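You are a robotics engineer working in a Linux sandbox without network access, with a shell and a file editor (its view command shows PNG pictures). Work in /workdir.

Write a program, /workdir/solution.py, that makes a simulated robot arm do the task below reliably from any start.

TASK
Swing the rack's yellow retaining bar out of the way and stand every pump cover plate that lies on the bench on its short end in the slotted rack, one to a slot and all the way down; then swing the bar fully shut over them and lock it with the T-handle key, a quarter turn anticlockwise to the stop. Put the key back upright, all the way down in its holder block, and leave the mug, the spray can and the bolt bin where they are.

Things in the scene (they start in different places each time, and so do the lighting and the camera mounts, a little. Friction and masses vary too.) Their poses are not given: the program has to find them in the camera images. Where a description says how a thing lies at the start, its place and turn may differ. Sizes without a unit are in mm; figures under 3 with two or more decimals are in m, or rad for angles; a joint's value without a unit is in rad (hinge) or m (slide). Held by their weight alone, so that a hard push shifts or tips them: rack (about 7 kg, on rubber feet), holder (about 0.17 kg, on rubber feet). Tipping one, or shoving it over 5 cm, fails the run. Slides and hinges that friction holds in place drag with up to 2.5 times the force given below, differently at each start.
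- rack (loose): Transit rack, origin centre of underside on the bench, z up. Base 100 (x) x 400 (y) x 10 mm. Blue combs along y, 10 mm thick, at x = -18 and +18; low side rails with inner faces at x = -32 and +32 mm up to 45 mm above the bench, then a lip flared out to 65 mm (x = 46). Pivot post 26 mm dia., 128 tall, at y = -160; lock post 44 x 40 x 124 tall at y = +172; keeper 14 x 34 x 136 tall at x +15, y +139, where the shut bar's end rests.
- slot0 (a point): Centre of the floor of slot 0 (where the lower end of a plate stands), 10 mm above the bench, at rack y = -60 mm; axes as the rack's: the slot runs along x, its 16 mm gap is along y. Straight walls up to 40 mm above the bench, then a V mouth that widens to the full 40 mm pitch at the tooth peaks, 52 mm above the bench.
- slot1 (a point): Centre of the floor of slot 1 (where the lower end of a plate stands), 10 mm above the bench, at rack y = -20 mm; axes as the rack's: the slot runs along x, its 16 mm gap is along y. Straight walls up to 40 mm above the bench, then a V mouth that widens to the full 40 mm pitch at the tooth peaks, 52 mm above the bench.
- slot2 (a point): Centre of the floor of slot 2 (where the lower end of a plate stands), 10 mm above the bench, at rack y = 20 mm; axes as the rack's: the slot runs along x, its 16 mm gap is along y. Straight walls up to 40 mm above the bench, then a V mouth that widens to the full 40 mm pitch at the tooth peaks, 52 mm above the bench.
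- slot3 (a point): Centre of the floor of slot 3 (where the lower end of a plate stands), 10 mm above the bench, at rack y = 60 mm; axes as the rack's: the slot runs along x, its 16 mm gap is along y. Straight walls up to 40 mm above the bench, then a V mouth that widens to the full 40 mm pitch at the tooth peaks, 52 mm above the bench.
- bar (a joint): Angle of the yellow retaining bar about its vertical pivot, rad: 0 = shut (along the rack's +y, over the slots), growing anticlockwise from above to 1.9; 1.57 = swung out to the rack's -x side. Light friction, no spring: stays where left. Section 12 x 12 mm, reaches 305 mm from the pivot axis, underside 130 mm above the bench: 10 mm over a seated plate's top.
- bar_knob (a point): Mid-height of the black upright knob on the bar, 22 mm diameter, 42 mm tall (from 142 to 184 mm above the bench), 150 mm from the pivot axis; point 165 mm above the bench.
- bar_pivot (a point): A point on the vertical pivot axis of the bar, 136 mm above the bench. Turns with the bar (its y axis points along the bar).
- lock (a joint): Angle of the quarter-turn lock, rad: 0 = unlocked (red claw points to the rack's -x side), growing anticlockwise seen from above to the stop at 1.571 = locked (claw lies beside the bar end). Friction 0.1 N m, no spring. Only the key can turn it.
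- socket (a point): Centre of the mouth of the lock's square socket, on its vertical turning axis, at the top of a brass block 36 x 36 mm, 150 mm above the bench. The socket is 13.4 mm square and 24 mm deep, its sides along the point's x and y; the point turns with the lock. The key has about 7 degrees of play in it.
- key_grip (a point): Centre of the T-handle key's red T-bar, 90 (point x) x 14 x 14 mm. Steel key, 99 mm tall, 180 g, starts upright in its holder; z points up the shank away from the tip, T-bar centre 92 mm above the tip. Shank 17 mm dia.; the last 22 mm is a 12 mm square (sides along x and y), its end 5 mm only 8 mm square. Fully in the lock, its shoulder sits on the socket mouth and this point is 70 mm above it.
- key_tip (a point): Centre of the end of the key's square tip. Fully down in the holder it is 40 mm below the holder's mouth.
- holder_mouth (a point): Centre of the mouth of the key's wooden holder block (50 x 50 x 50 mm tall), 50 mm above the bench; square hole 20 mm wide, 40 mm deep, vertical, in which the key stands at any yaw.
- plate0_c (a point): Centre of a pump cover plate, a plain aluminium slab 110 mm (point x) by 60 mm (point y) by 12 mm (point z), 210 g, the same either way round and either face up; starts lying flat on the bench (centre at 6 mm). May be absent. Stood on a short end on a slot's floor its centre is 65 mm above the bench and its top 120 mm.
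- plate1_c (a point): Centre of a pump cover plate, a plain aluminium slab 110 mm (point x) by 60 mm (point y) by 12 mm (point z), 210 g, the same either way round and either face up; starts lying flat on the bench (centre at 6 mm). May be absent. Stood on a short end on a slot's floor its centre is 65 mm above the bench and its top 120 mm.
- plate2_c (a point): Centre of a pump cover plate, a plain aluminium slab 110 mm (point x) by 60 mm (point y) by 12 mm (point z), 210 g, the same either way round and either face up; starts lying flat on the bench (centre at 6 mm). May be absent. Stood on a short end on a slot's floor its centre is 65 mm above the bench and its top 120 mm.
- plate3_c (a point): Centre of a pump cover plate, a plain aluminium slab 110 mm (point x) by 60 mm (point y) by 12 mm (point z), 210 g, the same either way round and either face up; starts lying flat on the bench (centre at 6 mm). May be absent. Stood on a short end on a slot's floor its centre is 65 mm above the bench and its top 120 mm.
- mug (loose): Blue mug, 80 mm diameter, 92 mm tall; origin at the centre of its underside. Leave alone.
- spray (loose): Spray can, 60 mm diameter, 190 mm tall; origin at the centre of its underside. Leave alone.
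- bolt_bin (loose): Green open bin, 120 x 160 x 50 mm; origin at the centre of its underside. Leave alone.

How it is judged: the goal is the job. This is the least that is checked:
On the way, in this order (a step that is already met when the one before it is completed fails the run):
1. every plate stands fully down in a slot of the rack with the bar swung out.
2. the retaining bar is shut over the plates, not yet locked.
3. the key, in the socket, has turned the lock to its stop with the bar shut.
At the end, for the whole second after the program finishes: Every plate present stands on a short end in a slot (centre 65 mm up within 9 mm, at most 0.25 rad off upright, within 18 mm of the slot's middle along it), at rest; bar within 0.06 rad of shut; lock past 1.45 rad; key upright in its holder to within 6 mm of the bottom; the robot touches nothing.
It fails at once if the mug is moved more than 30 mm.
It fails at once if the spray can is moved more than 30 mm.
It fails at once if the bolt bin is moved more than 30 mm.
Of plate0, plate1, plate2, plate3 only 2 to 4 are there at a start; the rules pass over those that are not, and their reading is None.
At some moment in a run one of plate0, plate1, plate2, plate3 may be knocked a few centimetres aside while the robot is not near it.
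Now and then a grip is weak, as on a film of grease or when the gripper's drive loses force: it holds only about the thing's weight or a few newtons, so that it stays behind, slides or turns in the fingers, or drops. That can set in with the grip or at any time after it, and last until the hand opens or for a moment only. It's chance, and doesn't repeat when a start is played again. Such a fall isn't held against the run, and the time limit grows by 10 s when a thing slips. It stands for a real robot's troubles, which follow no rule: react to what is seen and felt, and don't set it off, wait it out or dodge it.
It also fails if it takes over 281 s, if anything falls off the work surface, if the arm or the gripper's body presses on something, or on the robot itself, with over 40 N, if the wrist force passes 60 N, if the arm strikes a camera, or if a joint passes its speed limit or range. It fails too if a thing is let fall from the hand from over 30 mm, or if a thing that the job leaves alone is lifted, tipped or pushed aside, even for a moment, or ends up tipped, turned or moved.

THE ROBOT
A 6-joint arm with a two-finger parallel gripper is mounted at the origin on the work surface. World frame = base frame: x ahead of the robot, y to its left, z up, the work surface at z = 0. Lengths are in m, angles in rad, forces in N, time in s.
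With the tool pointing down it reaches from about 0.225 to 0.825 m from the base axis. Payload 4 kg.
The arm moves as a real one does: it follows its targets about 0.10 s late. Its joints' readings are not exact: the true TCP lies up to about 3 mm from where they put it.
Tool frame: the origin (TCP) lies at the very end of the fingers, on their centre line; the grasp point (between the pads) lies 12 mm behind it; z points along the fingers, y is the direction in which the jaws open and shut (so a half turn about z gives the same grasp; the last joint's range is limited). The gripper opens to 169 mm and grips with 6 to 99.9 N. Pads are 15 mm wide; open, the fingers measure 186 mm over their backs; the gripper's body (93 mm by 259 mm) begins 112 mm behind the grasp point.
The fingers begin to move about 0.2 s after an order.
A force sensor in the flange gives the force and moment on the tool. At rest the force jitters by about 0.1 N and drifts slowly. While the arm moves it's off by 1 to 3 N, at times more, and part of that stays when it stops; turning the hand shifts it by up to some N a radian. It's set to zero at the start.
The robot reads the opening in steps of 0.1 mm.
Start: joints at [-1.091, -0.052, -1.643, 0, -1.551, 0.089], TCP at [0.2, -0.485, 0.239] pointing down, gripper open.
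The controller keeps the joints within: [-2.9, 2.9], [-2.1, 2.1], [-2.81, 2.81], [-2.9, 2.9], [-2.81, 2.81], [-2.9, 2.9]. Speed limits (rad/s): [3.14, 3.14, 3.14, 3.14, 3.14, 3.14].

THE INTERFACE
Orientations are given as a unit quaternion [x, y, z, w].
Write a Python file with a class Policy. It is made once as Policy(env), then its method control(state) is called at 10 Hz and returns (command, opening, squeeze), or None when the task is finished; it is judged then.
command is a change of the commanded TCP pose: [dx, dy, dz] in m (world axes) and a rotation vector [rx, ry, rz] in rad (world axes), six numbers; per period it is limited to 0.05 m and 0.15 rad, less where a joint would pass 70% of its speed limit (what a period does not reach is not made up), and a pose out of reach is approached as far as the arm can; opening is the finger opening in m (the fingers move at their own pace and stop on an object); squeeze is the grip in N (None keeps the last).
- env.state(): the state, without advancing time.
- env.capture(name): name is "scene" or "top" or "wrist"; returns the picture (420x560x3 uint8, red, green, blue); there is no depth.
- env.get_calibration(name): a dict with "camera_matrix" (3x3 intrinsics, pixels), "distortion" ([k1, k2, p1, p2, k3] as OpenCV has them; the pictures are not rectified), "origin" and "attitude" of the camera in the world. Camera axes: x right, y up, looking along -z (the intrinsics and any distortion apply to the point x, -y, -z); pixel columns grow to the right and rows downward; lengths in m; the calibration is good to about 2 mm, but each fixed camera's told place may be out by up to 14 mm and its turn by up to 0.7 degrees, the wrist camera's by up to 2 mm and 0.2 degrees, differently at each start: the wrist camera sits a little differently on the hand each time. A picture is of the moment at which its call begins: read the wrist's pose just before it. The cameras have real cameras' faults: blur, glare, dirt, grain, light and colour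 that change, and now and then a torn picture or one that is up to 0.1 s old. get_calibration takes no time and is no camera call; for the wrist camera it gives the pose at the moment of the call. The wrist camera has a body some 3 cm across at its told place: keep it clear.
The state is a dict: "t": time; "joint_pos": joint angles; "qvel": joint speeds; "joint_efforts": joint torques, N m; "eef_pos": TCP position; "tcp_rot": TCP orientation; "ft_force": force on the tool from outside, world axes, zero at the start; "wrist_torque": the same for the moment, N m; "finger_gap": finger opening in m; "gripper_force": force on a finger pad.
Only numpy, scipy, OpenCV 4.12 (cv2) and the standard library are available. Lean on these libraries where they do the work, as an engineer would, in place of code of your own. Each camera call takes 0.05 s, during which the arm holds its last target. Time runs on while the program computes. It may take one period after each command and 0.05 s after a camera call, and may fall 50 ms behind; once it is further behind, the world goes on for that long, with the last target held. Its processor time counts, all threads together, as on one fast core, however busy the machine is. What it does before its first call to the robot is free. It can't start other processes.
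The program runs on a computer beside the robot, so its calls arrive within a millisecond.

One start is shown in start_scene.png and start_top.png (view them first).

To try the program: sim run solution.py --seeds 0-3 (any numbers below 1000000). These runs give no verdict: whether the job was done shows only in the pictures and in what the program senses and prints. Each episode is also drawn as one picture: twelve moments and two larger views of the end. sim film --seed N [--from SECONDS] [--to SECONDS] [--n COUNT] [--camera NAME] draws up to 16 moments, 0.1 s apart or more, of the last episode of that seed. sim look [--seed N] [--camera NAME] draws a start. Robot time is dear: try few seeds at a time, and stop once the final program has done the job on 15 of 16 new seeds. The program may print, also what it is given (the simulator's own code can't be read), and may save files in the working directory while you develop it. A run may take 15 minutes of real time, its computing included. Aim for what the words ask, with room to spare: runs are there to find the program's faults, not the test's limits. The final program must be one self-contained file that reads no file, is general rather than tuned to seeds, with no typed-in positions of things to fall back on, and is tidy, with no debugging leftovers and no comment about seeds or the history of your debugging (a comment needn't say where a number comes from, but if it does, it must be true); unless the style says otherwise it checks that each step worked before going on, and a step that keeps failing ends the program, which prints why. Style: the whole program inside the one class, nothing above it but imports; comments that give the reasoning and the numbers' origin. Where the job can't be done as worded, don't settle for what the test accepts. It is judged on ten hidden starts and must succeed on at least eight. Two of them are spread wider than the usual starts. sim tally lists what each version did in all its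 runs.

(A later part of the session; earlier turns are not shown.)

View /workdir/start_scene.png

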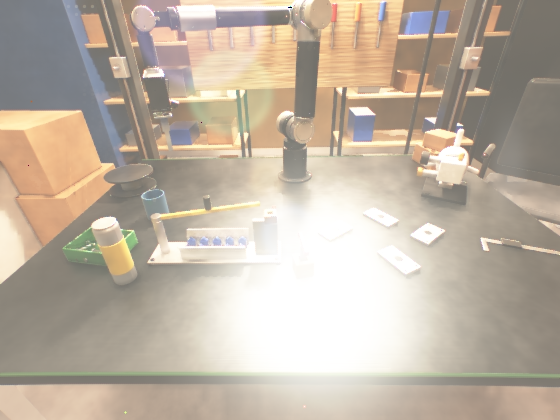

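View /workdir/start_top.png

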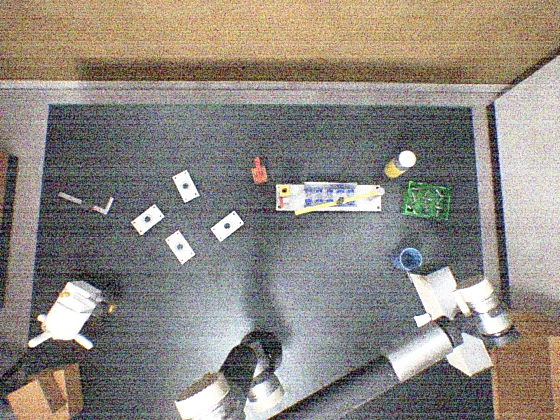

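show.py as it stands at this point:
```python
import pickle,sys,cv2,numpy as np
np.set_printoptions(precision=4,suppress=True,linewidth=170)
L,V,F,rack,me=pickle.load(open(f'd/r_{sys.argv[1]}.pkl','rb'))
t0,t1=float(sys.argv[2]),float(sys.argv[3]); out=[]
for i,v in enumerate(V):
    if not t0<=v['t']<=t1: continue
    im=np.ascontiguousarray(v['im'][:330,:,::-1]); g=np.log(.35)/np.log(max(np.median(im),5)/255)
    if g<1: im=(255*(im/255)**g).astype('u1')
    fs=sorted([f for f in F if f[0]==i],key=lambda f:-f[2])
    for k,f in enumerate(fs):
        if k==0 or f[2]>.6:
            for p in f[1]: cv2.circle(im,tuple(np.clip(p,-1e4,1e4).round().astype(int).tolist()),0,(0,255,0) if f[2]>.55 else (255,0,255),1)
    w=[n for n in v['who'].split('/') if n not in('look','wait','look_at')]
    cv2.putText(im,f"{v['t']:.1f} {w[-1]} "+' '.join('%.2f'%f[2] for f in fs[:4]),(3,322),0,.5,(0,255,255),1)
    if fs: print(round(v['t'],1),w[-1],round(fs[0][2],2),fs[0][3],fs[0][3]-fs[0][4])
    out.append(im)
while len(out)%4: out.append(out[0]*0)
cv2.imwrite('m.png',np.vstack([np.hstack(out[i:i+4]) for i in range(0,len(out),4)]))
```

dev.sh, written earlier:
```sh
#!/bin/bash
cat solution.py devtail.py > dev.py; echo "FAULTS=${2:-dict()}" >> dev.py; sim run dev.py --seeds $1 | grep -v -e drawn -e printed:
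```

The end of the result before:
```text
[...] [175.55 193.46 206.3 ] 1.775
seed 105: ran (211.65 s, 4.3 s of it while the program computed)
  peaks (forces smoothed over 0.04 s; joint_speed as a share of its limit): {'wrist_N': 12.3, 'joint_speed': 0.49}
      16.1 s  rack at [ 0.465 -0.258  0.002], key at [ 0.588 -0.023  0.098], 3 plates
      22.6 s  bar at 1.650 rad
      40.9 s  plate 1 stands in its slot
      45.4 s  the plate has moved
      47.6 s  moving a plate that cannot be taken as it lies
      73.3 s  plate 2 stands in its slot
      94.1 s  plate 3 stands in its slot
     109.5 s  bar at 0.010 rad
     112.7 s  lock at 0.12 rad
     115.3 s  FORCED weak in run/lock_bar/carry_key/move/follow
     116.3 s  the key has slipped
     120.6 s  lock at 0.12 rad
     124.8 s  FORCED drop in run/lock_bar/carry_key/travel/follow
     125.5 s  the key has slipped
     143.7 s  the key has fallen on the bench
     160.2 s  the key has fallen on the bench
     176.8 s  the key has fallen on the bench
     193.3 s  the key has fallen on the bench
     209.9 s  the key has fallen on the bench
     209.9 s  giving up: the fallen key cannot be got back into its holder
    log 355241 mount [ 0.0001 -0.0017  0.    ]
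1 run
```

```bash
cd /workdir && python3 show.py 355241 125 165 | tail -40; sim tally | tail -30; cat dev.sh
```

```bash
cd /workdir && cat -n solution.py | sed -n 1,520p
```

```text
128.4 find_key 1.0 [ 0.5896 -0.0222  0.0897] [-0.0005  0.0002  0.0897]
132.8 survey 0.68 [ 0.4598 -0.0352  2.2203  0.      1.1147] [-0.0062  0.0088 -0.0486  0.      0.1147]
134.3 survey 1.0 [ 0.4682 -0.0575  1.9787 -0.      1.1177] [ 0.0015  0.0007  0.0588 -0.      0.1177]
136.6 find_key 0.67 [ 0.5885 -0.0221  0.0813] [-0.0041  0.      0.0813]
139.2 survey 0.52 [ 0.4465 -0.0253  2.4907  0.      1.0679] [-0.0099  0.0082  0.0472  0.      0.0679]
142.3 survey 0.94 [ 0.4739 -0.0531  2.1811  0.      1.1838] [-0.0017  0.0025 -0.0878  0.      0.1838]
145.9 rescue_key 0.54 [ 0.399  -0.0804  0.1253  0.      1.0898] [ 0.     -0.0003 -0.0493  0.      0.0898]
149.2 survey 0.68 [ 0.4601 -0.0351  2.2153  0.      1.111 ] [-0.0061  0.0091 -0.0537  0.      0.111 ]
150.7 survey 0.99 [ 0.4681 -0.0574  1.9793  0.      1.1111] [0.0017 0.001  0.0594 0.     0.1111]
153.0 find_key 1.0 [ 0.5893 -0.0221  0.0817] [0.0008 0.     0.0817]
155.7 survey 0.51 [ 0.4466 -0.0253  2.4955  0.      1.0533] [-0.0101  0.0079  0.052   0.      0.0533]
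158.8 survey 0.94 [ 0.4739 -0.0531  2.1853  0.      1.1847] [-0.0017  0.0023 -0.0837  0.      0.1847]
162.5 rescue_key 0.56 [ 0.4792 -0.0516  2.4455  0.      1.2613] [ 0.0053 -0.0075  0.0021  0.      0.2613]
version 1, probe.py: 1 runs, on seeds 1; peak wrist force 0 N, highest fall 0 mm, largest shift of a thing to be left alone 0 mm
version 2, probe.py: 1 runs, on seeds 1; peak wrist force 2 N, highest fall 0 mm, largest shift of a thing to be left alone 0 mm
version 3, probe2.py: 1 runs, on seeds 2; peak wrist force 19 N, highest fall 0 mm, largest shift of a thing to be left alone 0 mm
version 4, probe.py: 7 runs, on seeds 0,5-6,9,11,15,18; peak wrist force 3 N, highest fall 0 mm, largest shift of a thing to be left alone 0 mm
version 5, dev.py: 1 runs, on seeds 1; peak wrist force 17 N, highest fall 0 mm, largest shift of a thing to be left alone 0 mm
version 6, dev.py: 4 runs, on seeds 0,2,5-6; peak wrist force 15 N, highest fall 9 mm, largest shift of a thing to be left alone 0 mm
version 7, dev.py: 4 runs, on seeds 9,11,15,18; peak wrist force 16 N, highest fall 159 mm, largest shift of a thing to be left alone 0 mm
version 8, dev.py: 3 runs, on seeds 5,11,15; peak wrist force 16 N, highest fall 140 mm, largest shift of a thing to be left alone 0 mm
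version 9, dev.py: 4 runs, on seeds 15,20-22; peak wrist force 15 N, highest fall 114 mm, largest shift of a thing to be left alone 0 mm
version 10, solution.py: 6 runs, on seeds 100-105; peak wrist force 17 N, highest fall 1 mm, largest shift of a thing to be left alone 0 mm
version 11, dev.py: 1 runs, on seeds 105; peak wrist force 12 N, highest fall 153 mm, largest shift of a thing to be left alone 0 mm
The program as it stands hasn't run.
#!/bin/bash
cat solution.py devtail.py > dev.py; echo "FAULTS=${2:-dict()}" >> dev.py; sim run dev.py --seeds $1 | grep -v -e drawn -e printed:
```

```text
     1	import itertools
     2	from types import SimpleNamespace
     3	
     4	import cv2
     5	import numpy as np
     6	from scipy.ndimage import maximum_filter, uniform_filter1d
     7	from scipy.optimize import least_squares, linear_sum_assignment
     8	from scipy.spatial.distance import cdist
     9	from scipy.spatial.transform import Rotation
    10	
    11	
    12	class Policy:
    13	    """Racks the pump cover plates, shuts the bar over them and locks it.
    14	
    15	    The job is one generator that yields a TCP step for each control period. All is found
    16	    with the wrist camera, and every contact is made gently and confirmed by feel or sight.
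    17	
    18	    The jaw axis stays level throughout, so a hand pose is [x, y, z, yaw, tilt]: yaw is the
    19	    heading of the camera's side of the hand, and a positive tilt swings the fingers from
    20	    straight down towards that heading. A thing on the bench is a spot, [x, y, yaw].
    21	    Units are m, rad, N and s.
    22	    """
    23	
    24	    class Failed(Exception):
    25	        """A step that could not be made to work."""
    26	
    27	    # Arm lengths, fitted to logged joint angles and TCP poses.
    28	    SHOULDER_Z, UPPER_ARM, FOREARM, WRIST_TO_TCP = 0.2342, 0.4069, 0.5444, 0.3912
    29	    ELBOW_OFFSET, WRIST_OFFSET = 0.006, 0.0526
    30	    # Inside the controller's limits. Joint 5 also stays off its singularity at 0 and does
    31	    # not fold the wide gripper body back on to the forearm.
    32	    JOINT_MIN = np.array([-2.8, -2.0, -2.65, -2.6, -2.15, -2.8])
    33	    JOINT_MAX = np.array([2.8, 2.0, -0.35, 2.6, -0.45, 2.8])
    34	    JOINT_STEP = 0.19       # per period; the controller clips steps above 0.22
    35	
    36	    # A plate is gripped across its width with the hand tilted, and stood up by tilting
    37	    # the hand 90 degrees back. The split leaves the gripper's body 45 mm over the bench
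    38	    # at the pick and 19 mm over the lock at the slot nearest to it.
    39	    PICK_TILT = np.radians(52)
    40	    PLATE_GRIP = 0.035      # TCP from the plate's centre: the whole pad is still on the plate
    41	    PAD_HALF_WIDTH = 0.0075
    42	    SQUEEZE = 80.0
    43	
    44	    # From the task's description.
    45	    SLOTS_Y = (-0.06, -0.02, 0.02, 0.06)    # filled so that the hand leans over empty slots
    46	    PIVOT_Y, LOCK_Y, KNOB_RADIUS = -0.16, 0.172, 0.15
    47	    TBAR_TOP = {"holder": 0.109, "socket": 0.227, "bench": 0.015}
    48	    KEY_HEIGHT = 0.099
    49	    BAR_OPEN = 1.65         # a little past square to the rack, short of the stop at 1.9
    50	
    51	    GREY, RED, YELLOW, BLUE = range(4)      # the channels of a view
    52	    LAST_ROW = 315          # the gripper's body hides the picture below this row
    53	
    54	    def __init__(self, env):
    55	        self.env = env
    56	        self.state = None
    57	        self.pose = self.sent_pos = self.sent_rot = None
    58	        self.opening, self.squeeze = 0.169, self.SQUEEZE
    59	        self.camera = None              # the wrist camera's place in the tool frame
    60	        self.mount_error = np.zeros(3)
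    61	        self.rack = self.holder = self.key = None
    62	        self.bar = 0.0
    63	        self.plates = []                # spots of the plates that lie on the bench
    64	        self.racked, self.plate_lost = 0, False
    65	        self.make_models()
    66	        self.job = self.run()
    67	
    68	    def control(self, state):
    69	        self.state = state
    70	        try:
    71	            return next(self.job), self.opening, self.squeeze
    72	        except StopIteration:
    73	            self.say("done")
    74	        except self.Failed as reason:
    75	            self.say(f"giving up: {reason}")
    76	        return None
    77	
    78	    def say(self, text):
    79	        print(f"{self.state['t']:6.1f} s  {text}")
    80	
    81	    # ------------------------------------------------------------------ the job
    82	
    83	    def run(self):
    84	        self.wake()
    85	        yield from self.find_everything()
    86	        yield from self.swing_bar(self.BAR_OPEN, tolerance=0.12)
    87	        yield from self.rack_plates()
    88	        yield from self.swing_bar(0.0, tolerance=0.03)
    89	        yield from self.lock_bar()
    90	
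    91	    def wake(self):
    92	        """Take the starting pose, and the camera's place on the hand, from the robot."""
    93	        self.align_target()
    94	        x_axis = self.sent_rot.apply([1, 0, 0])
    95	        self.pose = np.r_[self.sent_pos, np.arctan2(x_axis[1], x_axis[0]), np.arcsin(x_axis[2])]
    96	        told = self.env.get_calibration("wrist")["origin"]
    97	        self.camera = self.sent_rot.inv().apply(told - self.sent_pos)
    98	
    99	    def find_everything(self):
   100	        views = (yield from self.survey(second=False)) + (yield from self.survey(second=True))
   101	        self.rack = self.find_rack(views)
   102	        keys = self.find_tbars(views, self.TBAR_TOP["holder"])
   103	        self.plates = self.find_plates(views)
   104	        if self.rack is None or not keys or not self.plates:
   105	            raise self.Failed("the rack, the key or the plates are not to be seen")
   106	        self.holder = self.key = keys[0]        # the key starts upright in its holder
   107	        yield from self.measure_rack()
   108	        self.say(f"rack at {self.rack.round(3)}, key at {self.key.round(3)}, "
   109	                 f"{len(self.plates)} plates")
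   110	
   111	    def survey(self, second):
   112	        """Overlapping views of the bench. The second round sees it from other angles, which
   113	        moves the glare, and reaches further in and out."""
   114	        stops = [(0.47, y, 0.45, 0.0, 0.2) for y in (-0.22, 0.05, 0.32)]
   115	        if second:
   116	            stops = [(r * np.cos(a), r * np.sin(a), 0.42, a, tilt) for r, a, tilt in
   117	                     ((0.56, 0.55, 0.25), (0.36, 0.7, 0.0), (0.36, -0.3, 0.0), (0.56, -0.2, 0.25))]
   118	        if abs(stops[-1][1] - self.pose[1]) < abs(stops[0][1] - self.pose[1]):
   119	            stops.reverse()
   120	        self.opening = 0.169            # fingers out of the picture's middle
   121	        views = []
   122	        for stop in stops:
   123	            yield from self.travel(np.array(stop))
   124	            views.append((yield from self.look()))
   125	            self.align_target()
   126	        return views
   127	
   128	    def measure_rack(self):
   129	        """Fit the rack in two views a quarter turn apart. The error in the camera's told
   130	        place turns with the hand and the rack does not, so the fit finds both."""
   131	        views = []
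   132	        for turn, height in ((0.0, 0.48), (-np.pi / 2, 0.58)):
   133	            views.append((yield from self.look_at(
   134	                [*self.rack[:2], 0], self.rack[2] + turn, height, ahead=0.12)))
   135	
   136	        def place(p, view):
   137	            frame = self.frame(p)
   138	            frame[:3, 3] -= view.tool[:3, :3] @ p[3:]
   139	            return frame
   140	
   141	        found, score = self.fit(self.rack_edges, views, place, np.r_[self.rack, 0, 0, 0],
   142	                                [0.02, 0.02, 0.1, 0.001, 0.001, 0.001])
   143	        if score < 0.4:
   144	            raise self.Failed("the rack does not look like the rack from close by")
   145	        self.rack, self.mount_error = found[:3], found[3:]
   146	        self.bar = self.bar_angle(views[0])
   147	        if self.bar is None:
   148	            yield from self.measure_bar(0.2)
   149	
   150	    # ------------------------------------------------------------------ the bar
   151	
   152	    def swing_bar(self, goal, tolerance):
   153	        """The jaws lie across the knob's path, so they push it even if the grip is weak."""
   154	        for _ in range(4):
   155	            self.opening = 0.05
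   156	            yield from self.travel(self.knob_pose(self.bar, 0.205))
   157	            yield from self.move([self.knob_pose(self.bar, 0.155)], speed=0.15)
   158	            if (yield from self.grip(0.022, squeeze=12.0)):
   159	                if goal > 0:
   160	                    yield from self.move([self.knob_pose(a, 0.155)
   161	                                          for a in np.linspace(self.bar, goal, 15)], speed=0.12)
   162	                    self.bar = goal
   163	                else:
   164	                    yield from self.push_bar_shut()
   165	            yield from self.release(0.05)
   166	            yield from self.move([self.pose + [0, 0, 0.06, 0, 0]])
   167	            yield from self.measure_bar(self.bar)
   168	            self.say(f"bar at {self.bar:.3f} rad")
   169	            if abs(self.bar - goal) < tolerance:
   170	                return
   171	        raise self.Failed("the bar does not go where it is swung")
   172	
   173	    def measure_bar(self, about):
   174	        self.bar, self.opening = about, 0.169
   175	        for tilt in (0.0, 0.3, -0.3):   # glare can bleach it from one direction
   176	            view = yield from self.look_at([*self.on_bar(about, 0.17), 0.142],
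   177	                                           self.knob_pose(about, 0)[3], 0.36, tilt, ahead=0.2)
   178	            angle = self.bar_angle(view)
   179	            if angle is not None:
   180	                self.bar = angle
   181	                return
   182	        raise self.Failed("the bar is not to be seen")
   183	
   184	    def push_bar_shut(self):
   185	        """Swing most of the way, then creep until the keeper is felt."""
   186	        near = min(self.bar, 0.05)
   187	        yield from self.move([self.knob_pose(a, 0.155) for a in np.linspace(self.bar, near, 15)],
   188	                             speed=0.12)
   189	        rest = yield from self.rest_force()
   190	        back = -self.frame(self.rack)[:3, 0]
   191	        for angle in np.arange(near, -0.03, -0.006):
   192	            yield self.step(self.knob_pose(angle, 0.155))
   193	            if (self.state["ft_force"] - rest) @ back > 7:
   194	                break
   195	        self.bar = 0.0
   196	
   197	    def on_bar(self, angle, radius):
   198	        return self.on_rack(-radius * np.sin(angle), self.PIVOT_Y + radius * np.cos(angle))
   199	
   200	    def knob_pose(self, angle, z):
   201	        return np.r_[self.on_bar(angle, self.KNOB_RADIUS), z, self.rack[2] + angle - np.pi / 2, 0]
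   202	
   203	    def on_rack(self, x, y):
   204	        return (self.frame(self.rack) @ [x, y, 0, 1])[:2]
   205	
   206	    # ------------------------------------------------------------------ the plates
   207	
   208	    def rack_plates(self):
   209	        """Go on until the rack is full or a fresh survey finds no more plates.
   210	
   211	        A plate knocked aside between two views is counted twice, so a count that falls short
   212	        only proves a plate missing if one has left the hand and not been seen since.
   213	        """
   214	        counted = len(self.plates)
   215	        for _ in range(24):
   216	            if self.racked == len(self.SLOTS_Y):
   217	                return
   218	            if not self.plates:
   219	                views = yield from self.survey(second=False)
   220	                self.plates = self.find_plates(views)
   221	                if self.racked + len(self.plates) < counted:
   222	                    views += yield from self.survey(second=True)
   223	                    self.plates = self.find_plates(views)
   224	                if self.racked + len(self.plates) >= counted:
   225	                    self.plate_lost = False
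   226	            if self.plates:
   227	                yield from self.handle_a_plate()
   228	                continue
   229	            propped = self.find_propped_plate(views) if self.racked < counted else None
   230	            if propped is not None:
   231	                yield from self.drag(*propped)
   232	            elif self.plate_lost:
   233	                raise self.Failed("a plate is neither in a slot nor lying on the bench")
   234	            else:
   235	                return
   236	        raise self.Failed("the plates keep failing to get into the rack")
   237	
   238	    def handle_a_plate(self):
   239	        """Rack a plate that can be taken as it lies, or else turn one so that it can be."""
   240	        options = [(abs(pick[3] - self.rack[2] - np.pi / 2), i, pick)
   241	                   for i, spot in enumerate(self.plates)
   242	                   for pick in self.tilted_picks(spot, self.others(i))]
   243	        if not options:
   244	            yield from self.shift_a_plate()
   245	            return
   246	        _, index, pick = min(options, key=lambda option: option[0])
   247	        self.opening = 0.08
   248	        yield from self.travel(self.backed_off(pick, 0.08))
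   249	        spot = yield from self.find_plate_again(index)
   250	        if spot is None:
   251	            return
   252	        picks = [p for p in self.tilted_picks(spot, self.others(index))
   253	                 if np.linalg.norm(p[:2] - pick[:2]) < 0.015 and abs(p[3] - pick[3]) < 0.3]
   254	        if not picks:
   255	            self.say("the plate has moved")
   256	            return
   257	        held = yield from self.pick_tilted(picks[0], 0.06, self.PLATE_GRIP, 0.006)
   258	        if held is None:
   259	            return
   260	        del self.plates[index]
   261	        yield from self.move([self.pose + [0, 0, 0.02, 0, 0]], speed=0.1)
   262	        if (yield from self.check_held_plate(held, most=0.007, must_see=False)) is None:
   263	            yield from self.move([picks[0] + [0, 0, 0.004, 0, 0]], speed=0.05, width=0.06)
   264	            yield from self.let_go(0.08)
   265	            self.plates.append(spot)
   266	        elif (yield from self.stand_in_slot(held)):
   267	            self.racked += 1
   268	            self.say(f"plate {self.racked} stands in its slot")
   269	
   270	    def others(self, index):
   271	        return self.plates[:index] + self.plates[index + 1:]
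   272	
   273	    def find_plate_again(self, index):
   274	        """A plate may have been knocked aside, so each is looked at just before it is taken,
   275	        and so are its neighbours."""
   276	        spot = self.plates[index]
   277	        for again in (False, True):
   278	            if again:
   279	                view = yield from self.look_at([*spot[:2], 0.012], self.pose[3], 0.45, ahead=0.1)
   280	            else:
   281	                view = yield from self.look()
   282	            seen = self.find_plates([view], around=spot)
   283	            if seen:
   284	                moved = cdist(np.array(self.plates)[:, :2], np.array(seen)[:, :2])
   285	                pairs = {i: j for i, j in zip(*linear_sum_assignment(moved)) if moved[i, j] < 0.09}
   286	                for i, j in pairs.items():
   287	                    self.plates[i] = seen[j]
   288	                if index in pairs:
   289	                    return self.plates[index]
   290	        self.say("the plate is not where it was")
   291	        self.plates = []
   292	        return None
   293	
   294	    def find_loose_plate(self, near):
   295	        """Look for a plate that has left the hand. If it is not near, all is surveyed anew."""
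   296	        self.opening = 0.169
   297	        view = yield from self.look_at([*near, 0], np.arctan2(near[1], near[0]), 0.55, ahead=0.1)
   298	        new = [spot for spot in self.find_plates([view])
   299	               if all(np.linalg.norm(spot[:2] - known[:2]) > 0.03 for known in self.plates)]
   300	        if len(new) == 1:
   301	            self.plates += new
   302	            return True
   303	        self.plates, self.plate_lost = [], True
   304	        return False
   305	
   306	    def tilted_picks(self, spot, plates):
   307	        """The tilted grips, at either end of a plate, that are within reach and clear."""
   308	        picks = []
   309	        for yaw in (spot[2], spot[2] + np.pi):
   310	            xy = spot[:2] - self.PLATE_GRIP * self.heading(yaw)
   311	            picks += self.usable_picks(xy, yaw, 0.08, self.obstacles(plates))
   312	        return picks
   313	
   314	    def usable_picks(self, xy, yaw, opening, boxes):
   315	        picks = []
   316	        for turn in self.windings(yaw, xy):
   317	            pick = np.r_[xy, 0.007, turn, self.PICK_TILT]
   318	            poses = [pick, self.backed_off(pick, 0.03), self.backed_off(pick, 0.08),
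   319	                     pick + [0, 0, 0.06, 0, 0], pick + [0, 0, 0.2, 0, -0.4]]
   320	            if self.allowed(np.array(poses), boxes, opening):
   321	                picks.append(pick)
   322	        return picks
   323	
   324	    def pick_tilted(self, pick, width, reach, centre_z):
   325	        """Feel for the bench and grip. Returns how the thing sits in the hand, as [x, z,
   326	        pitch] in the tool frame of the point `reach` ahead of the TCP at height centre_z."""
   327	        yield from self.move([self.backed_off(pick, 0.03), pick + [0, 0, 0.004, 0, 0]], speed=0.12)
   328	        bench = yield from self.touch_down(0.011)
   329	        if bench is not None and (yield from self.grip(width)):
   330	            bench -= self.PAD_HALF_WIDTH * np.sin(pick[4])      # a corner of the pads touched
   331	            point = np.r_[pick[:2] + reach * self.heading(pick[3]), bench + centre_z]
   332	            x, _, z = self.rotation(pick).inv().apply(point - self.state["eef_pos"])
   333	            return np.array([x, z, np.pi / 2 - pick[4]])
   334	        self.say("the grip missed")
   335	        yield from self.let_go(width + 0.02)
   336	        return None
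   337	
   338	    def stand_in_slot(self, held):
   339	        """Carry the gripped plate to the next slot, and say whether it ends up seated.
   340	
   341	        The plate travels beside the rack and crosses its side rail only at the last, so that
   342	        one that slips falls on the open bench. Until then it leans, so that it falls flat.
   343	        """
   344	        slot_y = self.SLOTS_Y[self.racked]
   345	
   346	        def hand_pose(x, bottom, y=slot_y, lean=0.0):
   347	            centre = np.r_[self.on_rack(x, y), bottom + 0.055]
   348	            return self.placing_pose(held, centre, self.rack[2] + np.pi / 2, lean)
   349	
   350	        # The stop for the last check is well away from the open bar, under which a fallen plate
   351	        # is hard to get at. 105 mm up, the plate would clear even a mug beside the rack.
   352	        load = self.plate_points(held)
   353	        for side, height in ((-0.115, 0.105), (-0.07, 0.105), (0.0, 0.15)):
   354	            beside = hand_pose(side, height, y=self.SLOTS_Y[-1], lean=0.2)
   355	            if self.route(beside, load, width=0.06) is not None:
   356	                break
   357	        yield from self.travel(beside, load, width=0.06)
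   358	        seen = yield from self.check_held_plate(held, most=0.014, must_see=True)
   359	        if seen is None:
   360	            yield from self.lay_down()
   361	            return False
   362	        held, askew = seen
   363	        # The jaw axis is the rack's x: put the plate's lower end midway between the rails.
   364	        way_in = [hand_pose(side / 2, height), hand_pose(-askew, 0.085)]
   365	        yield from self.move(way_in, speed=0.2, width=0.06)
   366	        yield from self.move([hand_pose(-askew, 0.056)], speed=0.08, width=0.06)
   367	        left = yield from self.seat(hand_pose(0, 0.01)[2], 0.06)
   368	        if left is None and self.holding(0.06):
   369	            self.say("the plate does not go down")
   370	            yield from self.move([*way_in[::-1], beside], speed=0.1, width=0.06)
   371	            yield from self.lay_down()
   372	            return False
   373	        yield from self.release(0.08)
   374	        back = self.backed_off(self.pose, 0.04)
   375	        yield from self.move([back, np.r_[back[:2], max(back[2], 0.18), back[3:]]], speed=0.15)
   376	        if left is None:
   377	            self.say("the plate has slipped out of the hand at the rack")
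   378	            if (yield from self.find_loose_plate(self.on_rack(side, slot_y))):
   379	                return False
   380	        if (yield from self.is_seated(slot_y)):
   381	            return True
   382	        self.plates, self.plate_lost = [], True
   383	        return False
   384	
   385	    def placing_pose(self, held, point, yaw, lean=0.0):
   386	        """The hand pose that holds the thing upright, or leaning, with its point at `point`."""
   387	        pose = np.r_[point, yaw, lean - held[2]]
   388	        pose[:3] -= self.rotation(pose).apply([held[0], 0, held[1]])
   389	        return pose
   390	
   391	    def check_held_plate(self, held, most, must_see):
   392	        """How the plate sits in the hand now, and how far its free end is off along the jaw
   393	        axis (the short pads let it sit a degree or two askew). None if it is gone, if the grip
   394	        is failing, or if its free end has slipped by more than `most`. A plate that cannot be
   395	        made out has swung away if `must_see`; level, it may only be lost in the bench's glare."""
   396	        view = yield from self.look()
   397	        if not self.holding(0.06):
   398	            self.say("the plate has slipped out of the hand")
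   399	            return None
   400	
   401	        def slipped(turn, slide):
   402	            x, z = held[:2] + slide * np.array([np.sin(held[2]), np.cos(held[2])])
   403	            c, s = np.cos(turn), np.sin(turn)
   404	            return np.array([c * x + s * z, c * z - s * x, held[2] + turn])
   405	
   406	        def place(p, view):
   407	            return view.tool @ self.held_frame(slipped(*p[:2])) @ self.frame([0, *p[2:]])
   408	
   409	        (turn, slide, sideways, skew), score = max(
   410	            (self.fit(self.held_plate_edges, [view], place, [turn, 0, 0, 0], [0.05, 0.003, 0.002, 0.03])
   411	             for turn in (0.0, -0.1, -0.2)), key=lambda result: result[1])
   412	        if score < 0.64 and not must_see and not self.grip_is_weak():
   413	            return held, 0.0
   414	        if score < 0.64 or np.hypot(0.09 * turn, slide) > most or self.grip_is_weak():
   415	            self.say("the plate is slipping in the hand")
   416	            return None
   417	        return slipped(turn, slide), -(sideways + 0.04 * skew)
   418	
   419	    def is_seated(self, slot_y):
   420	        """Measure the plate's height from the markings on its face; where glare hides them,
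   421	        feel for its top with the shut fingers, which also presses it home."""
   422	        def place(p, view):
   423	            upright = np.eye(4)
   424	            upright[:3, :3] = Rotation.from_euler("xyx", [-np.pi / 2, np.pi / 2 + p[3], p[4]]).as_matrix()
   425	            upright[:3, 3] = p[0], slot_y + p[1], 0.065 + p[2]
   426	            return self.frame(self.rack) @ upright
   427	
   428	        view = yield from self.look()
   429	        found, score = self.fit(self.racked_plate_edges, [view], place, np.zeros(5),
   430	                                [0.002, 0.001, 0.004, 0.02, 0.04])
   431	        if score > 0.68 and np.abs(found[:3]).max() < 0.005:
   432	            return True
   433	        self.opening = 0.0
   434	        above = np.r_[self.on_rack(0, slot_y), 0.19, self.rack[2] + np.pi / 2, 0]
   435	        yield from self.travel(above)
   436	        yield from self.move([above - [0, 0, 0.02, 0, 0]], speed=0.1)
   437	        left = yield from self.seat(0.12, 0.0)
   438	        yield from self.move([self.pose + [0, 0, 0.07, 0, 0]])
   439	        if left is not None and abs(left) < 0.005:
   440	            return True
   441	        self.say("there is no plate seated in the slot")
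   442	        return False
   443	
   444	    def lay_down(self):
   445	        """Put a plate that is slipping in the hand flat on the bench, if it is still there.
   446	
   447	        However it has swung, its free end is ahead of a steeply tilted hand. Once that end is
   448	        on the bench, drawing the lightly gripping hand back and down lays the plate flat.
   449	        """
   450	        length = 0.09                   # from the pads to the free end
   451	        hanging = np.vstack([self.plate_points([0.035 * np.sin(a), 0.035 * np.cos(a), a])
   452	                             for a in (-0.9, -0.4, 0.1, 0.66)])
   453	        if self.holding(0.06):
   454	            for _, pick in self.free_spots(self.pose[:2], self.plates):
   455	                ahead = self.heading(pick[3])
   456	                start = np.r_[pick[:2] + 0.07 * ahead, 0.125, pick[3:]]
   457	                poses = self.route(start, hanging, width=0.06)
   458	                if poses is not None:
   459	                    break
   460	            else:
   461	                raise self.Failed("there is no room to put a plate down")
   462	            yield from self.follow(poses, width=0.06)
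   463	        if self.holding(0.06):
   464	            self.squeeze = 6.0
   465	            yield from self.touch_down(0.115, speed=0.02)
   466	            rise = np.arcsin(np.clip((self.pose[2] - 0.012) / length, 0, 1))
   467	            foot = self.pose[:2] + length * np.cos(rise) * ahead
   468	            arc = [np.r_[foot - length * np.cos(a) * ahead, 0.012 + length * np.sin(a), pick[3:]]
   469	                   for a in np.linspace(rise, 0, 8)]
   470	            yield from self.move(arc, speed=0.06, width=0.06)
   471	        near = self.pose[:2]
   472	        yield from self.let_go(0.08)
   473	        yield from self.find_loose_plate(near)
   474	
   475	    def free_spots(self, near, plates):
   476	        """Places, nearest first, where a plate has room and can be taken with a tilted hand."""
   477	        grid = [np.array(xy) for xy in itertools.product(np.arange(0.3, 0.66, 0.05),
   478	                                                         np.arange(-0.15, 0.46, 0.05))]
   479	        # Nothing is put down at the rack's pivot half, where the mug may stand.
   480	        boxes = self.obstacles(plates) + [[*self.on_rack(0, -0.12), self.rack[2], 0.45, 0.1, 0.1]]
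   481	        for xy in sorted(grid, key=lambda xy: np.linalg.norm(xy - near)):
   482	            if self.clearance(np.r_[xy, 0.0], boxes) < 0.085:
   483	                continue
   484	            for turn in (np.pi / 2, 2.1, -np.pi / 2, -2.1):
   485	                spot = np.r_[xy, np.arctan2(xy[1], xy[0]) + turn]
   486	                pick_xy = xy - self.PLATE_GRIP * self.heading(spot[2])
   487	                # The wider opening leaves slack for a plate that is not put down exactly.
   488	                for pick in self.usable_picks(pick_xy, spot[2], 0.11, boxes):
   489	                    yield spot, pick
   490	
   491	    def shift_a_plate(self):
   492	        """Put a plate that the tilted hand cannot get at where it can."""
   493	        holds = ((0, 0, 0, 0.06), (0.015, 0, 0, 0.06), (-0.015, 0, 0, 0.06), (0, 0, np.pi / 2, 0.11),
   494	                 (0.035, 0, 0, 0.06), (-0.035, 0, 0, 0.06))
   495	        for index, spot in enumerate(self.plates):
   496	            grip = self.upright_pick(spot, holds, self.others(index))
   497	            if grip is not None:
   498	                break
   499	        self.opening = 0.169
   500	        yaw = np.arctan2(spot[1], spot[0]) if grip is None else grip[0][3]
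   501	        yield from self.look_at([*spot[:2], 0.012], yaw, 0.36, ahead=0.08, picture=False)
   502	        spot = yield from self.find_plate_again(index)
   503	        if spot is None:
   504	            return
   505	        del self.plates[index]
   506	        grip = self.upright_pick(spot, holds, self.plates)
   507	        if grip is None:
   508	            yield from self.drag(spot, 0.012)
   509	            return
   510	        self.say("moving a plate that cannot be taken as it lies")
   511	        target = yield from self.shift(spot, *grip, halves=(0, np.pi))
   512	        if target is None:
   513	            yield from self.find_loose_plate(self.pose[:2])
   514	        else:
   515	            self.plates.append(target)
   516	
   517	    def drag(self, spot, top):
   518	        """Press the shut fingers on the middle of a plate that cannot be gripped where it lies,
   519	        `top` above the bench, and slide it towards the most room."""
   520	        self.say("dragging a plate into the open")
```

View /workdir/m.png

```bash
cd /workdir && cat -n solution.py | sed -n 520,960p
```

```bash
cd /workdir && cat -n solution.py | sed -n 960,1450p
```

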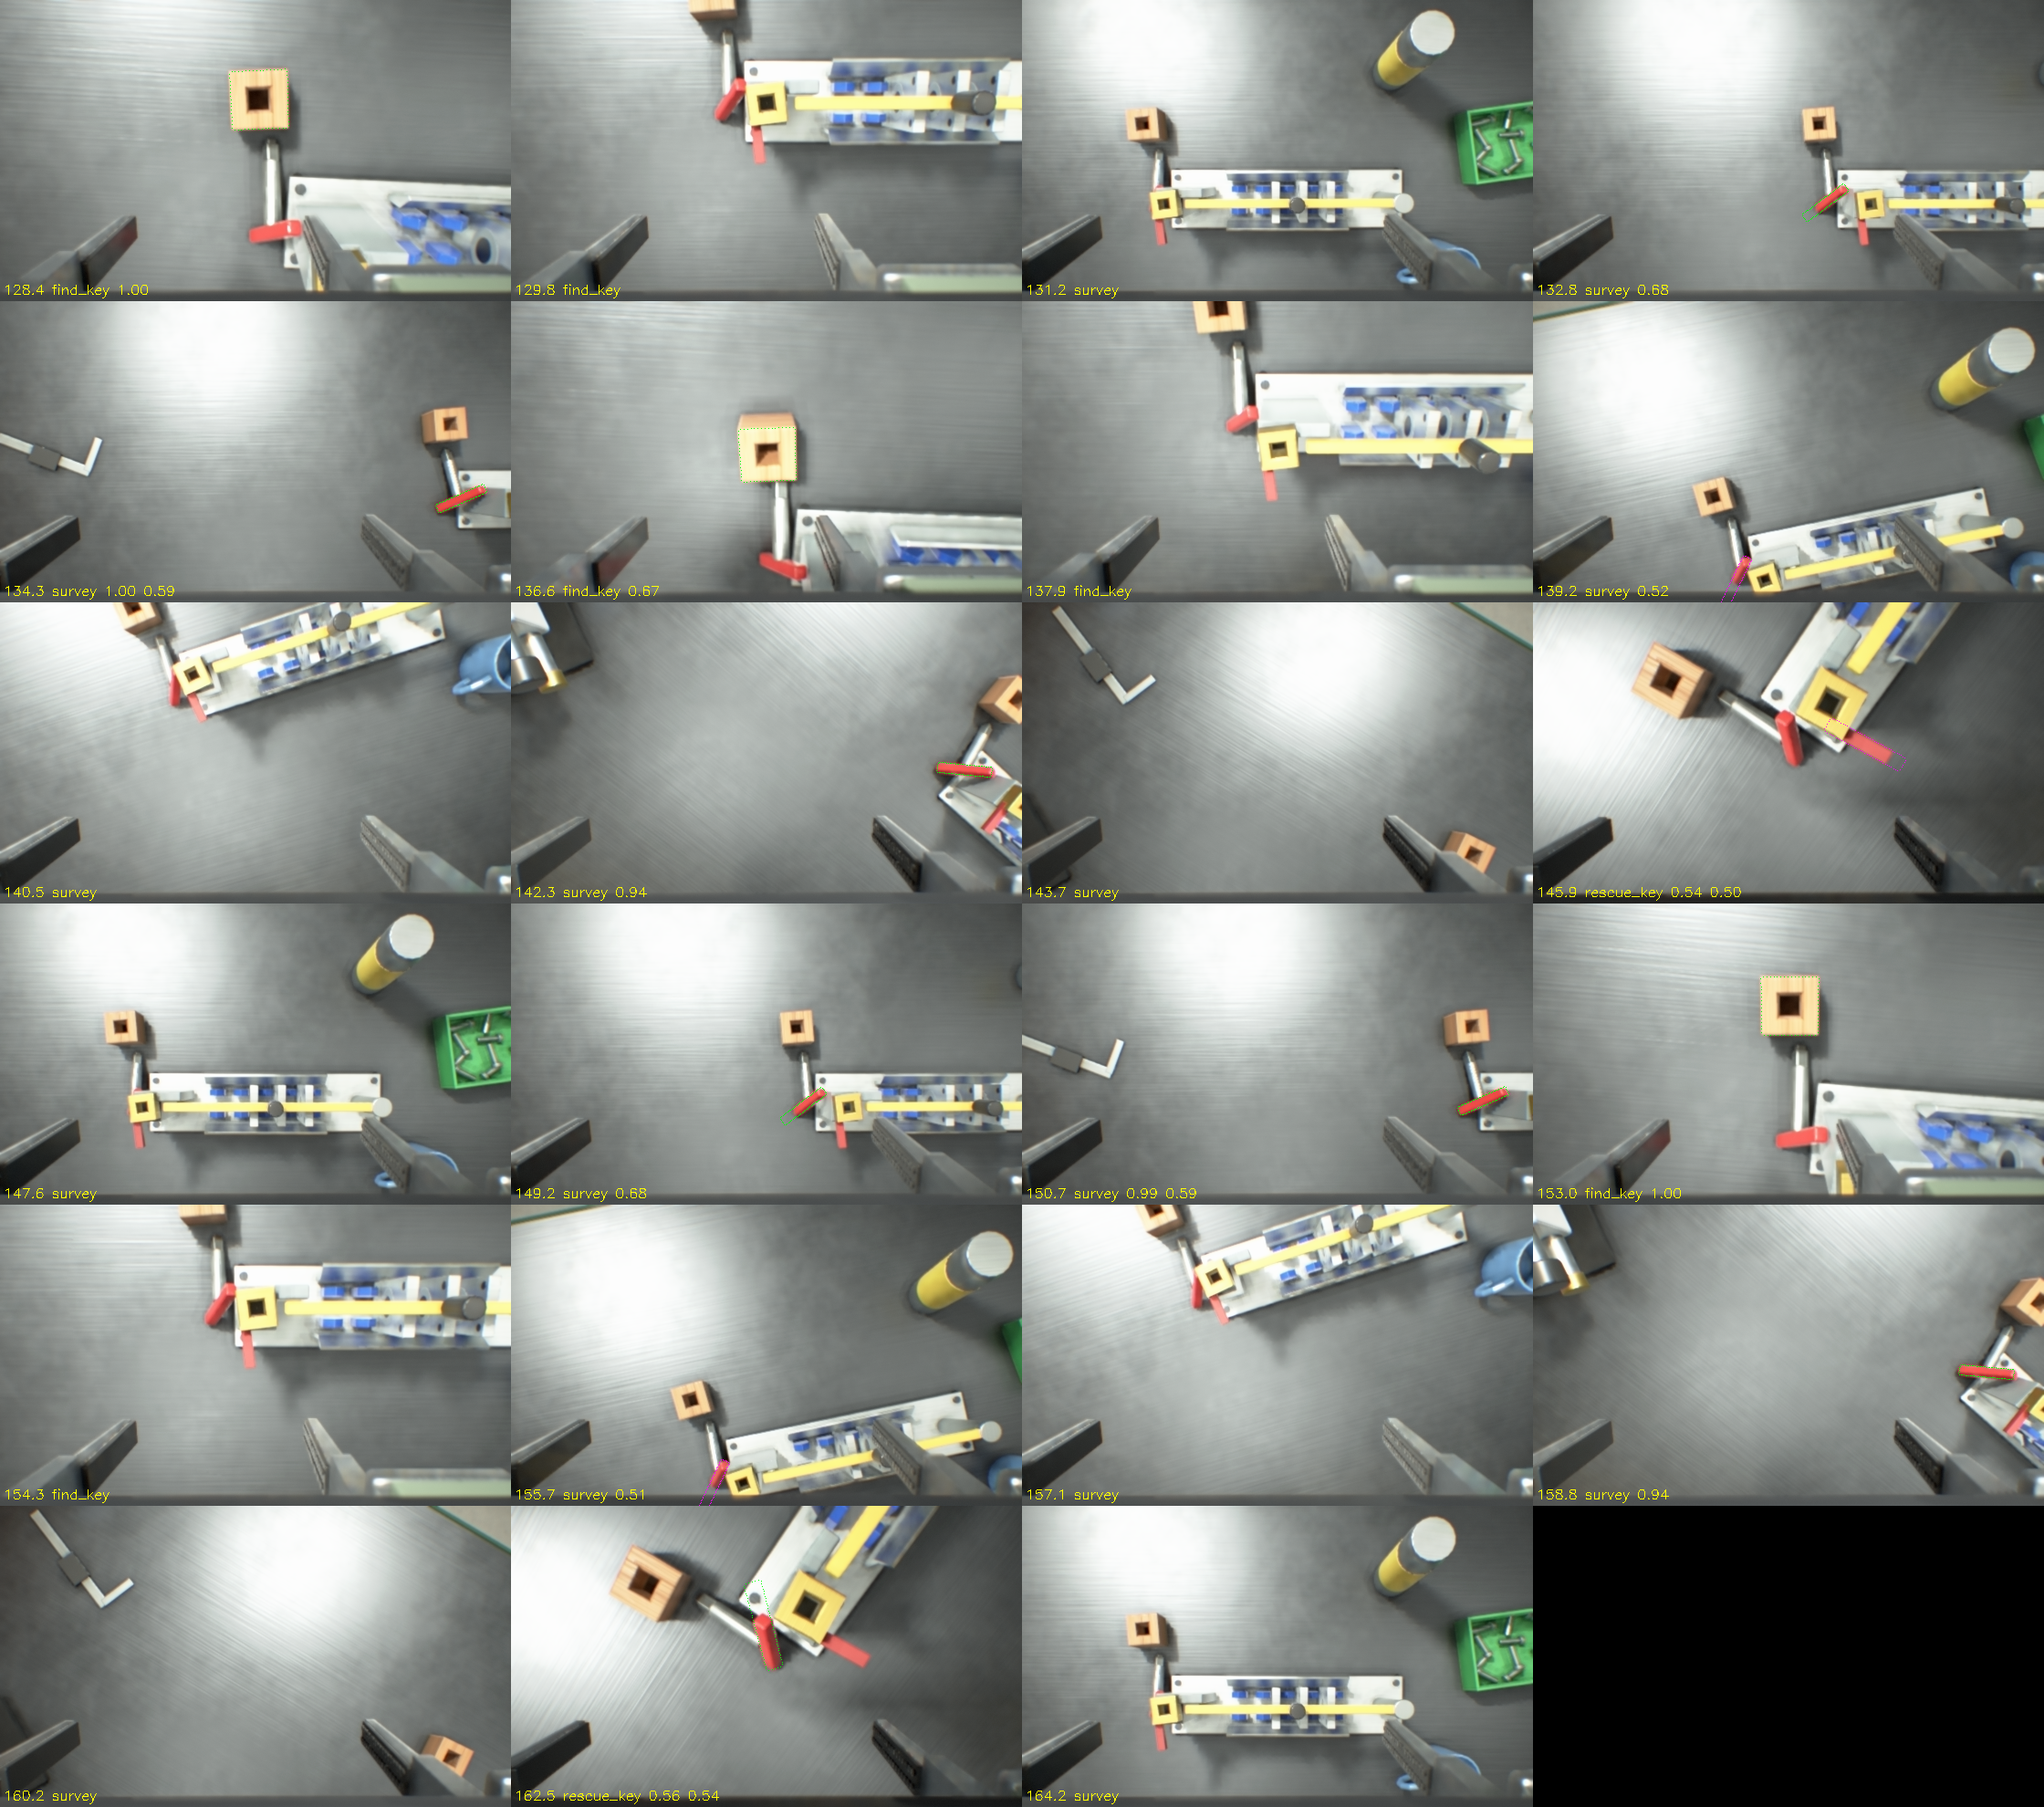

